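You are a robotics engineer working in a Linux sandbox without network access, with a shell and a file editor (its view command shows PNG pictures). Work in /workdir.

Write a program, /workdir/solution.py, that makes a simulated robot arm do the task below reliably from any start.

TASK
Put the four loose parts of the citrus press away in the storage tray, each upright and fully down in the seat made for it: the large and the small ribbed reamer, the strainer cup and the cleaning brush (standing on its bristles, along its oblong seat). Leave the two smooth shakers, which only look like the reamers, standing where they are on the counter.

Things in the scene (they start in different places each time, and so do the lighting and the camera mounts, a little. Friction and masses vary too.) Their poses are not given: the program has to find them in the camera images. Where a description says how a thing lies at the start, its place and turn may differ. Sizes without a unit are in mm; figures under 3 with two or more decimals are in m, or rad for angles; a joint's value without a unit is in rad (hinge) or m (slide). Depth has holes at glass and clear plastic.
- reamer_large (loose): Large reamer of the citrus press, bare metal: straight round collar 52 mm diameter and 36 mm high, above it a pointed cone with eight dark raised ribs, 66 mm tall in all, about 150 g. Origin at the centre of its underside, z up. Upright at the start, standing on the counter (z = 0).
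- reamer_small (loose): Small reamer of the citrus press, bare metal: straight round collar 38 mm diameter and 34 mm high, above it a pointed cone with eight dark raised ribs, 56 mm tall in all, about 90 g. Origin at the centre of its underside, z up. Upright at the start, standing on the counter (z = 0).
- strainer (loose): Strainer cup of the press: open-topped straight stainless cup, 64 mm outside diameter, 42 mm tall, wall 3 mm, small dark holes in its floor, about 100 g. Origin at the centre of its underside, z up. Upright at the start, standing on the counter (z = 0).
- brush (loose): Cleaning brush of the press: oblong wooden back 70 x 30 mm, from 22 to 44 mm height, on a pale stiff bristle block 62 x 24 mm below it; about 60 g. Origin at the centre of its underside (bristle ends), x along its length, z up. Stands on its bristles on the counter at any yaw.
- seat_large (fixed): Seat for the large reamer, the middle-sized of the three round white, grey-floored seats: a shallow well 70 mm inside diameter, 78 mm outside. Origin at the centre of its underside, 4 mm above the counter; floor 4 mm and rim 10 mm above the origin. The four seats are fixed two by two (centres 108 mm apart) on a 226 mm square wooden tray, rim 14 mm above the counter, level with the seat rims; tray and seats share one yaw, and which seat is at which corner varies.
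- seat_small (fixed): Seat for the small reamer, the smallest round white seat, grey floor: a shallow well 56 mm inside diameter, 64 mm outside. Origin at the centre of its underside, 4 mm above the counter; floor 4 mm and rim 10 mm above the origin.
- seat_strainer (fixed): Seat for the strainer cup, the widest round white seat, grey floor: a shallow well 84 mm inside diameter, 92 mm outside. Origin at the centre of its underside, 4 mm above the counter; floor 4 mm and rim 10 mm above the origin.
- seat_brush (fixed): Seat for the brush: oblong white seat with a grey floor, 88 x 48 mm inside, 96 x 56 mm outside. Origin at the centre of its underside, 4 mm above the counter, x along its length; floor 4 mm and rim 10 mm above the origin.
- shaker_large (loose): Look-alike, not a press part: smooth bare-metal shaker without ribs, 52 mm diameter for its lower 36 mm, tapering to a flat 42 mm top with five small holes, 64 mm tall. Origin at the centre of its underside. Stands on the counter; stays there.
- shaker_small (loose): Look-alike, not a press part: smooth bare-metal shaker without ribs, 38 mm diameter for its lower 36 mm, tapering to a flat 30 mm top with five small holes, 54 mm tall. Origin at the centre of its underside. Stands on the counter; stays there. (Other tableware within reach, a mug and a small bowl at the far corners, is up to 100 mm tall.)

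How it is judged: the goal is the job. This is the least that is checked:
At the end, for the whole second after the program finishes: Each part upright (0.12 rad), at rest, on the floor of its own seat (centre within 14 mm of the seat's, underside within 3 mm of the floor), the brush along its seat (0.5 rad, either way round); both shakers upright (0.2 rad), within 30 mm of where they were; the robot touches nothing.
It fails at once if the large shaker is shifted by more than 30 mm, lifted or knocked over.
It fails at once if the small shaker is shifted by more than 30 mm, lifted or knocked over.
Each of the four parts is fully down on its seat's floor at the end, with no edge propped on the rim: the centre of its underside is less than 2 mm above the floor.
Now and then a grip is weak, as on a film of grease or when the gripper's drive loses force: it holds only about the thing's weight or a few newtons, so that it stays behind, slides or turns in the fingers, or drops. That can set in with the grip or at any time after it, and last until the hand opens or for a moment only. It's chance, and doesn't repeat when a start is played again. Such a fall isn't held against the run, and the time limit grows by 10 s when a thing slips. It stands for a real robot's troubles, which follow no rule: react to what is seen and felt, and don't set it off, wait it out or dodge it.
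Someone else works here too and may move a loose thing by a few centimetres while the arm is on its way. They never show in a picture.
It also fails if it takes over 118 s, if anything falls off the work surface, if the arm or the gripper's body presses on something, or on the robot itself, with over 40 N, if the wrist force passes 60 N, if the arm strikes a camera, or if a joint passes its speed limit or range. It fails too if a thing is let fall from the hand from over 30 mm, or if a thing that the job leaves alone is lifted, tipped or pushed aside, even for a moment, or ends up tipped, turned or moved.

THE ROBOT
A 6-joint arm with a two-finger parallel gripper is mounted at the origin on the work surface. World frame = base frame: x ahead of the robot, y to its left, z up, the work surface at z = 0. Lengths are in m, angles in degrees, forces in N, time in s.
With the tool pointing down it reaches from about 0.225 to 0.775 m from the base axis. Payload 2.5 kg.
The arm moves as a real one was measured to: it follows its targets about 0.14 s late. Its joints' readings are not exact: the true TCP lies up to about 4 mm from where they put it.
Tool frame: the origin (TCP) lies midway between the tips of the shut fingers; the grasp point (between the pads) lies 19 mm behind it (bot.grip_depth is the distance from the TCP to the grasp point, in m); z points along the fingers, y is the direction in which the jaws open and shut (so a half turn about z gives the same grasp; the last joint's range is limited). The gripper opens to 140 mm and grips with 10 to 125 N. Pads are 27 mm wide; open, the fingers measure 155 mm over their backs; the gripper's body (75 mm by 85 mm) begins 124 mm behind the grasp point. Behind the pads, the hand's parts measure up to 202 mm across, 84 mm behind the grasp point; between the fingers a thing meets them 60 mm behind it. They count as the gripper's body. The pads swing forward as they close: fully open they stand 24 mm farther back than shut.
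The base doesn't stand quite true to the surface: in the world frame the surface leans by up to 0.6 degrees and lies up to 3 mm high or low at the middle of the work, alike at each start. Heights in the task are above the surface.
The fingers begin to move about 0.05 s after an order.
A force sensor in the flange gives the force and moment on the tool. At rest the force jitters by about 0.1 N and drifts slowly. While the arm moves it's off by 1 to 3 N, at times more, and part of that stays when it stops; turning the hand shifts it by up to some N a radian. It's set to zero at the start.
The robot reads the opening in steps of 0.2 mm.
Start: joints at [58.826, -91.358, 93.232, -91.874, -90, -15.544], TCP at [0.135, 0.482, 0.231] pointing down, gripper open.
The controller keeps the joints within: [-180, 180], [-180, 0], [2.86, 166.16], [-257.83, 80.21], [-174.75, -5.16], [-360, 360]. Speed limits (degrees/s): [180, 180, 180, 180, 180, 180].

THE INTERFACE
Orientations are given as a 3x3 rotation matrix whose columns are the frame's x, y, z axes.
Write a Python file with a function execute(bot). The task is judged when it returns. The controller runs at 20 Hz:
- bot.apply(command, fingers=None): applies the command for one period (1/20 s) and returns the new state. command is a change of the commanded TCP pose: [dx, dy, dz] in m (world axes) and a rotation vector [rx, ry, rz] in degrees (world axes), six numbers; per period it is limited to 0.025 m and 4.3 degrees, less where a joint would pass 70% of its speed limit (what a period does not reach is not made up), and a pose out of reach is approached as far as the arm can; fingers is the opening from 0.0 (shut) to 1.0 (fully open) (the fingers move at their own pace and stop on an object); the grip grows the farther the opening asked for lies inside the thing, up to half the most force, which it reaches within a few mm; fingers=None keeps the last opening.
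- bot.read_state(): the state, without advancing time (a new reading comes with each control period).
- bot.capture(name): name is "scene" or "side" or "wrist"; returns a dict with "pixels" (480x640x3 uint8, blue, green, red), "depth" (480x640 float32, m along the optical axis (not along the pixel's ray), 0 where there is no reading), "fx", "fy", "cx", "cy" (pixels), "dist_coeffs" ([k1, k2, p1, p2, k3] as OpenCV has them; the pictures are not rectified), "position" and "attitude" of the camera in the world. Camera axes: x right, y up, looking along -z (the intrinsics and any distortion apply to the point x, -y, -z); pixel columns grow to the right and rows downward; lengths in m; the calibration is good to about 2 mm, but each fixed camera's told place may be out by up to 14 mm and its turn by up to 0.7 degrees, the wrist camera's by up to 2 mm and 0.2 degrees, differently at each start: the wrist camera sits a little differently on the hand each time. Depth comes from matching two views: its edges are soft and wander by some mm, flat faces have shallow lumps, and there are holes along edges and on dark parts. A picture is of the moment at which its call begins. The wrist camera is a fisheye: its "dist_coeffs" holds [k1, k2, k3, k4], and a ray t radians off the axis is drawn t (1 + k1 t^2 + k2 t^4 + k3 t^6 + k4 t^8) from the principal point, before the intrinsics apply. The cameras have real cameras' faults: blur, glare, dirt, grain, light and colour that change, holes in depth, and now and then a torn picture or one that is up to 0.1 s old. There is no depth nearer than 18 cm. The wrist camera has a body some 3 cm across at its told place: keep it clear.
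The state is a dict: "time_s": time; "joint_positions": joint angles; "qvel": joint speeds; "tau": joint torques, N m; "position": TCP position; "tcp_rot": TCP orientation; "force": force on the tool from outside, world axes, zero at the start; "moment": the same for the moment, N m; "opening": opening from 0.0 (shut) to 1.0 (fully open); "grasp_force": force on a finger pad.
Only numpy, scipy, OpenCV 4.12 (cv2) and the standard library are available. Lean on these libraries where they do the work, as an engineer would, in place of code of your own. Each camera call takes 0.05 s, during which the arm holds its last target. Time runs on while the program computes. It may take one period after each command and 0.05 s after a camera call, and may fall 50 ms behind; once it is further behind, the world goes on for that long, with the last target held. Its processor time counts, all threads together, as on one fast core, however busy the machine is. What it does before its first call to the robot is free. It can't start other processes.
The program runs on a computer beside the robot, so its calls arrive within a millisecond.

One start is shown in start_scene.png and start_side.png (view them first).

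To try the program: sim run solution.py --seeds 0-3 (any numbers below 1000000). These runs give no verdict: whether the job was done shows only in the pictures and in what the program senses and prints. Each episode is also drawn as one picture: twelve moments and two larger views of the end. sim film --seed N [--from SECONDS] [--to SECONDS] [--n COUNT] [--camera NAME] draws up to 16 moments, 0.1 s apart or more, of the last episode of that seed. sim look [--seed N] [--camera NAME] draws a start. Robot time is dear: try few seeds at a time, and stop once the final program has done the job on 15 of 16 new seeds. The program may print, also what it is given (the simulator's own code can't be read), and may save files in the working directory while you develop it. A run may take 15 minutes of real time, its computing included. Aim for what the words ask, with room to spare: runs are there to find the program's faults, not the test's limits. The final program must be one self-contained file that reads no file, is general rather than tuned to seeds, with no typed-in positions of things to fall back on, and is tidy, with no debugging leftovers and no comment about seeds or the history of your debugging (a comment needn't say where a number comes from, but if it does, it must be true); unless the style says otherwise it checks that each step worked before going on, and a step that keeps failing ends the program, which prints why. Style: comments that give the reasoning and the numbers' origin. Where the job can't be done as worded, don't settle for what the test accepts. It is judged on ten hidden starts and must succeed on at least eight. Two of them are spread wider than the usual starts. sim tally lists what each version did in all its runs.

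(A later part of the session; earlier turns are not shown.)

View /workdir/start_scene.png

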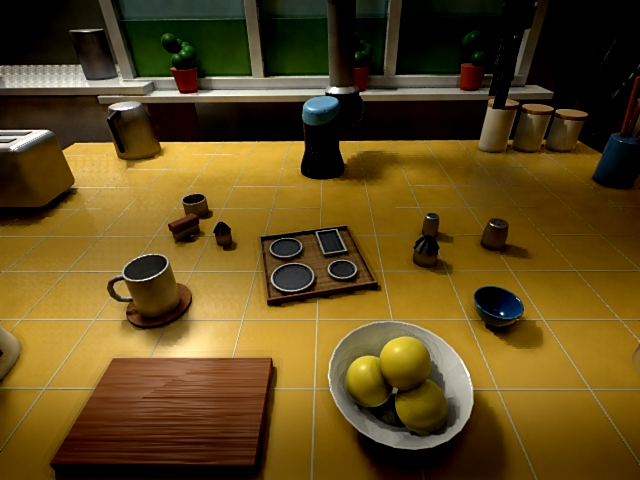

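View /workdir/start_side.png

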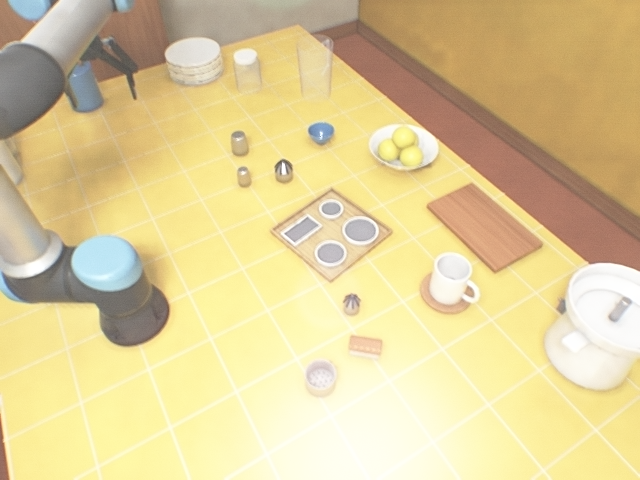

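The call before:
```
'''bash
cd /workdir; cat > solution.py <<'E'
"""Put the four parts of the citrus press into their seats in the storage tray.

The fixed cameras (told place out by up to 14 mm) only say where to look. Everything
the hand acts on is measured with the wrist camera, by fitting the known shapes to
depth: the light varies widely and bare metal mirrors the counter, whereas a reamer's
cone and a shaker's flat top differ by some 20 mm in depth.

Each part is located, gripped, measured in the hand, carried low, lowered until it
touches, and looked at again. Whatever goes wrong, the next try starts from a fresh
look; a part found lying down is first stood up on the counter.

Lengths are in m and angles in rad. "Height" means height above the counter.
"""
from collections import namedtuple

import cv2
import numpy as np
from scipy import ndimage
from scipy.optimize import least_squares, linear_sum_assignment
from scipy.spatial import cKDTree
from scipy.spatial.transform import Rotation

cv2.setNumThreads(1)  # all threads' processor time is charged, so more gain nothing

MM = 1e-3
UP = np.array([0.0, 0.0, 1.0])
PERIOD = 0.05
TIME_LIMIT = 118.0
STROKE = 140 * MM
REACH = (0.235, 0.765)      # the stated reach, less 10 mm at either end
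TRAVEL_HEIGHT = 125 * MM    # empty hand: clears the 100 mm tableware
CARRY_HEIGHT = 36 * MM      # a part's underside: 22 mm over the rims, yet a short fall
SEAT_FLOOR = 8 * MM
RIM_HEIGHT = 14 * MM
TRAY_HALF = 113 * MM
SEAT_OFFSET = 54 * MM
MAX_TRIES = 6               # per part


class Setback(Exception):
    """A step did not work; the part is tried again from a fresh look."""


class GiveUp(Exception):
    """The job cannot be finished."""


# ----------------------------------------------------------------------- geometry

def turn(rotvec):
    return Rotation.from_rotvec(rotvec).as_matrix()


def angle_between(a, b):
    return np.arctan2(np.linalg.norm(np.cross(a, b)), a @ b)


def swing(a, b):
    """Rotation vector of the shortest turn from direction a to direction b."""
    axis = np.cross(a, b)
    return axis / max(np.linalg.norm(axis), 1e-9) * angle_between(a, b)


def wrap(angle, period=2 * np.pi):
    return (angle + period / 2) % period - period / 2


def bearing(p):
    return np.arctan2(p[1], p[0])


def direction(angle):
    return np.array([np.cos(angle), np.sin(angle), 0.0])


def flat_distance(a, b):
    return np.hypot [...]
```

```text
d/p1799221348835.pkl
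 overview 0.39s [[0.36, -0.39], [0.36, 0.32], [0.4, 0.47], [0.5, -0.43], [0.51, 0.35], [0.59, -0.37], [0.66, 0.29]] [ 0.178 -0.898  0.   ] 0.0
  0 0.025 0.094 shaker_large 0.97 [3.615e+02 3.350e+02 1.000e-01] | brush 0.99 [ 4.018e+02  4.766e+02 -3.000e-01] | reamer_large 0.97 [513.5 367.    0.6]
  1 0.019 0.089 shaker_large 0.96 [3.613e+02 3.349e+02 2.000e-01] | brush 0.98 [ 4.020e+02  4.758e+02 -2.000e-01] | reamer_large 0.95 [5.128e+02 3.660e+02 4.000e-01]
  2 0.027 0.072 strainer 0.99 [ 371.6 -387.7   -1.6] | shaker_large 0.78 [508.6 365.1  -8.2]
    tray 0.31s 0.57 0.888 {'reamer_large': [487.2, 12.8], 'reamer_small': [587.7, 52.6], 'strainer': [447.5, 113.3], 'brush': [547.9, 153.0]}
  3 0.027 0.016 
    tray 0.29s 0.58 0.885 {'reamer_large': [487.3, 13.2], 'reamer_small': [587.8, 52.8], 'strainer': [447.7, 113.7], 'brush': [548.2, 153.3]}
  4 0.021 0.087 strainer 0.97 [ 365.9 -388.1   -0.9] | shaker_small 0.97 [ 5.010e+02 -4.249e+02  1.000e-01] | reamer_small 0.97 [ 595.  -366.9    1. ]
  5 0.023 0.104 strainer 0.97 [ 366.4 -387.5   -0.4] | shaker_small 0.98 [ 501.5 -424.9    0. ] | reamer_small 0.96 [ 595.1 -367.1    1.7]
d/p1799221349006.pkl
 overview 0.37s [[0.35, -0.25], [0.37, 0.42], [0.38, 0.28], [0.46, -0.29], [0.5, -0.22], [0.63, 0.28], [0.69, 0.36]] [ 0.166 -0.89   0.   ] 0.0
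  0 0.020 0.103 reamer_large 0.96 [381.6 432.9   0.5] | shaker_small 0.99 [396.3 279.9  -0. ] | reamer_small 0.96 [640.8 283.7   1.5]
  1 0.022 0.094 reamer_large 0.96 [3.811e+02 4.321e+02 4.000e-01] | shaker_small 0.99 [ 3.954e+02  2.791e+02 -1.000e-01] | reamer_small 0.97 [640.7 282.8   1. ]
  2 0.023 0.165 shaker_large 1.00 [ 362.7 -249.6   -0. ] | shaker_small 1.00 [3.913e+02 2.780e+02 1.000e-01] | strainer 0.95 [ 465.3 -301.4   -1.4] | brush 0.93 [ 5.130e+02 -2.239e+02 -3.000e-01] | reamer_small 0.97 [634.7 280.7   0.7] | strainer 0.23 [685.9 346.4   2.9]
    tray 0.30s 0.57 0.895 {'reamer_large': [582.8, -59.6], 'reamer_small': [622.0, 41.0], 'strainer': [521.4, 80.3], 'brush': [482.2, -20.4]}
  3 0.022 0.114 brush 0.31 [ 456.4 -285.3   -4.1] | brush 0.94 [ 5.135e+02 -2.239e+02 -4.000e-01] | shaker_large 0.60 [ 629.4 -269.3   30.1] | reamer_small 0.96 [635.3 281.    1.3]
    tray 0.30s 0.56 0.904 {'reamer_large': [583.0, -59.6], 'reamer_small': [622.0, 41.1], 'strainer': [521.2, 80.1], 'brush': [482.3, -20.6]}
  4 0.025 0.068 shaker_large 0.97 [ 3.577e+02 -2.510e+02 -1.000e-01] | strainer 0.95 [ 4.599e+02 -3.028e+02 -4.000e-01] | brush 1.00 [ 5.061e+02 -2.227e+02 -3.000e-01]
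  5 0.024 0.053 shaker_large 1.00 [ 3.580e+02 -2.512e+02 -1.000e-01] | strainer 0.99 [ 4.598e+02 -3.026e+02 -1.000e-01] | brush 0.99 [ 5.059e+02 -2.228e+02 -4.000e-01]
d/p1799221349899.pkl
 overview 0.32s [[0.37, -0.24], [0.41, 0.4], [0.42, -0.35], [0.51, 0.44], [0.51, -0.37], [0.63, 0.36], [0.71, 0.29]] [ 0.17  -0.886  0.   ] 0.0
  0 0.016 0.062 reamer_large 0.97 [398.6 393.3   0.9] | shaker_small 1.00 [494.5 431.8   0. ]
  1 0.019 0.064 reamer_large 0.96 [414.9 384.    0.5] | shaker_small 1.00 [493.9 431.   -0. ] | brush 0.45 [ 6.019e+02  3.428e+02 -1.000e-01]
  2 0.014 0.075 shaker_large 1.00 [ 362.9 -249.7   -0. ] | strainer 0.99 [ 413.7 -365.1   -1.8] | reamer_large 0.96 [410.9 383.    0.8] | brush 0.95 [ 6.154e+02  3.502e+02 -3.000e-01] | strainer 0.22 [688.3 270.8   3.6]
    tray 0.21s 0.56 0.877 {'reamer_large': [527.6, -59.3], 'reamer_small': [596.9, -195.4], 'strainer': [630.3, -92.7], 'brush': [494.2, -162.0]}
  3 0.015 0.010 
    tray 0.21s 0.55 0.883 {'reamer_large': [527.4, -58.9], 'reamer_small': [596.4, -195.2], 'strainer': [630.1, -92.5], 'brush': [493.8, -161.5]}
  4 0.015 0.055 shaker_large 0.99 [ 3.583e+02 -2.487e+02  2.000e-01] | strainer 0.99 [ 409.  -364.2   -0.8] | reamer_small 0.95 [ 499.5 -379.     0.7]
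  5 0.015 0.052 shaker_large 1.00 [ 358.2 -248.7   -0.9] | strainer 0.96 [ 408.7 -364.1   -0.8] | reamer_small 0.98 [ 4.991e+02 -3.789e+02  3.000e-01]
d/p1799221351691.pkl
 overview 0.27s [[0.32, 0.37], [0.35, -0.37], [0.5, 0.42], [0.55, -0.33], [0.56, 0.31], [0.64, -0.23], [0.71, 0.32]] [ 0.178 -0.89   0.   ] 0.0
  0 0.018 0.052 strainer 0.97 [312.4 360.6  -0.6] | shaker_large 0.98 [493.5 421.3  -0. ] | shaker_small 0.98 [5.531e+02 3.133e+02 1.000e-01]
  1 0.017 0.050 shaker_large 1.00 [492.8 420.3  -0. ] | shaker_small 0.98 [552.9 313.    0. ]
  2 0.017 0.103 reamer_small 0.96 [ 353.4 -378.8    1. ] | reamer_large 0.96 [ 552.7 -326.     0.7] | shaker_small 1.00 [ 5.479e+02  3.111e+02 -1.000e-01] | brush 0.91 [ 6.398e+02 -2.329e+02 -3.000e-01] | shaker_large 0.57 [ 673.9 -345.1   33.2]
    tray 0.23s 0.56 0.896 {'reamer_large': [548.2, -72.7], 'reamer_small': [440.5, -81.2], 'strainer': [539.6, 35.0], 'brush': [432.0, 26.4]}
  3 0.022 0.062 brush 0.94 [ 6.397e+02 -2.320e+02 -3.000e-01]
    tray 0.26s 0.56 0.9 {'reamer_large': [547.9, -72.9], 'reamer_small': [440.3, -81.4], 'strainer': [539.4, 34.8], 'brush': [431.7, 26.2]}
  4 0.021 0.078 shaker_small 0.94 [ 348.3 -378.9   -8.5] | reamer_large 0.96 [ 534.  -304.9    0.6] | brush 1.00 [ 6.353e+02 -2.330e+02 -2.000e-01]
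  5 0.022 0.094 reamer_small 0.97 [ 347.8 -378.5    1.3] | reamer_large 0.91 [ 534.1 -305.1   -0. ] | brush 0.90 [ 6.302e+02 -2.263e+02 -2.000e-01]
d/p1799221363703.pkl
 overview 0.41s [[0.36, -0.25], [0.46, 0.19], [0.47, -0.27], [0.47, 0.33], [0.57, -0.29], [0.55, 0.36], [0.67, 0.36]] [ 0.182 -0.898  0.   ] 0.0
  0 0.025 0.101 brush 0.94 [ 4.764e+02  1.847e+02 -3.000e-01] | reamer_large 0.93 [4.825e+02 3.397e+02 4.000e-01] | reamer_small 0.98 [563.8 369.4   0.8]
  1 0.024 0.121 brush 0.95 [ 4.766e+02  1.847e+02 -2.000e-01] | reamer_large 0.95 [4.826e+02 3.393e+02 1.000e-01] | reamer_small 0.99 [563.8 368.3   0.7]
  2 0.023 0.217 shaker_small 1.00 [ 3.697e+02 -2.479e+02 -2.000e-01] | brush 0.99 [ 4.743e+02  1.831e+02 -3.000e-01] | reamer_large 0.95 [478.6 336.2   1. ] | shaker_large 1.00 [ 4.832e+02 -2.678e+02 -3.000e-01] | strainer 0.94 [ 575.6 -292.7   -1.2] | reamer_small 0.93 [5.600e+02 3.656e+02 5.000e-01] | brush 0.61 [ 724.1 -370.5    1.8]
    tray 0.31s 0.58 0.893 {'reamer_large': [622.8, -51.5], 'reamer_small': [516.1, -34.2], 'strainer': [498.9, -140.8], 'brush': [605.5, -158.1]}
  3 0.025 0.111 brush 0.96 [ 4.744e+02  1.830e+02 -2.000e-01] | shaker_large 1.00 [ 483.5 -268.5   -0.5] | brush 0.38 [ 583.2 -275.9   -4.3]
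    tray 0.24s 0.56 0.9 {'reamer_large': [622.3, -51.1], 'reamer_small': [515.7, -34.0], 'strainer': [498.6, -140.6], 'brush': [605.3, -157.7]}
  4 0.023 0.072 shaker_small 0.97 [ 3.650e+02 -2.507e+02 -1.000e-01] | shaker_large 1.00 [ 4.787e+02 -2.696e+02 -1.000e-01] | strainer 1.00 [ 5.710e+02 -2.943e+02 -5.000e-01]
  5 0.023 0.082 shaker_small 0.97 [ 365.1 -250.    -0.9] | shaker_large 1.00 [ 478.7 -269.2   -0.9] | strainer 1.00 [ 571.2 -294.    -0.9]
d/p1799221363938.pkl
 overview 0.37s [[0.37, -0.31], [0.38, 0.26], [0.41, -0.22], [0.43, -0.44], [0.52, 0.3], [0.51, 0.41], [0.7, 0.32]] [ 0.174 -0.898  0.   ] 0.0
  0 0.021 0.109 shaker_small 0.99 [ 3.931e+02  2.692e+02 -2.000e-01] | strainer 0.94 [ 5.346e+02  3.202e+02 -3.000e-01] | reamer_small 0.98 [520.5 419.1   1. ]
  1 0.022 0.088 shaker_small 1.00 [ 3.928e+02  2.688e+02 -1.000e-01] | strainer 0.98 [534.3 319.5  -0.6] | reamer_small 0.98 [520.5 418.2   0.9]
  2 0.030 0.101 brush 0.93 [ 3.855e+02 -3.087e+02 -2.000e-01] | reamer_large 0.97 [ 419.7 -216.5    0.5] | strainer 1.00 [ 5.303e+02  3.168e+02 -5.000e-01] | strainer 0.20 [696.9 309.8   3.3]
    tray 0.31s 0.57 0.884 {'reamer_large': [493.0, 70.4], 'reamer_small': [459.0, -32.1], 'strainer': [561.5, -66.2], 'brush': [595.5, 36.3]}
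  3 0.015 0.067 reamer_large 0.94 [ 4.202e+02 -2.166e+02  3.000e-01]
    tray 0.20s 0.55 0.891 {'reamer_large': [492.4, 70.3], 'reamer_small': [458.8, -32.4], 'strainer': [561.4, -66.0], 'brush': [595.0, 36.7]}
  4 0.014 0.051 brush 0.91 [ 3.799e+02 -3.114e+02 -2.000e-01] | reamer_large 0.97 [ 414.2 -217.     0.7] | shaker_large 0.96 [ 443.  -442.4    0. ]
  5 0.016 0.063 brush 0.90 [ 3.823e+02 -3.014e+02 -3.000e-01] | shaker_large 0.98 [ 4.432e+02 -4.426e+02  1.000e-01]
```

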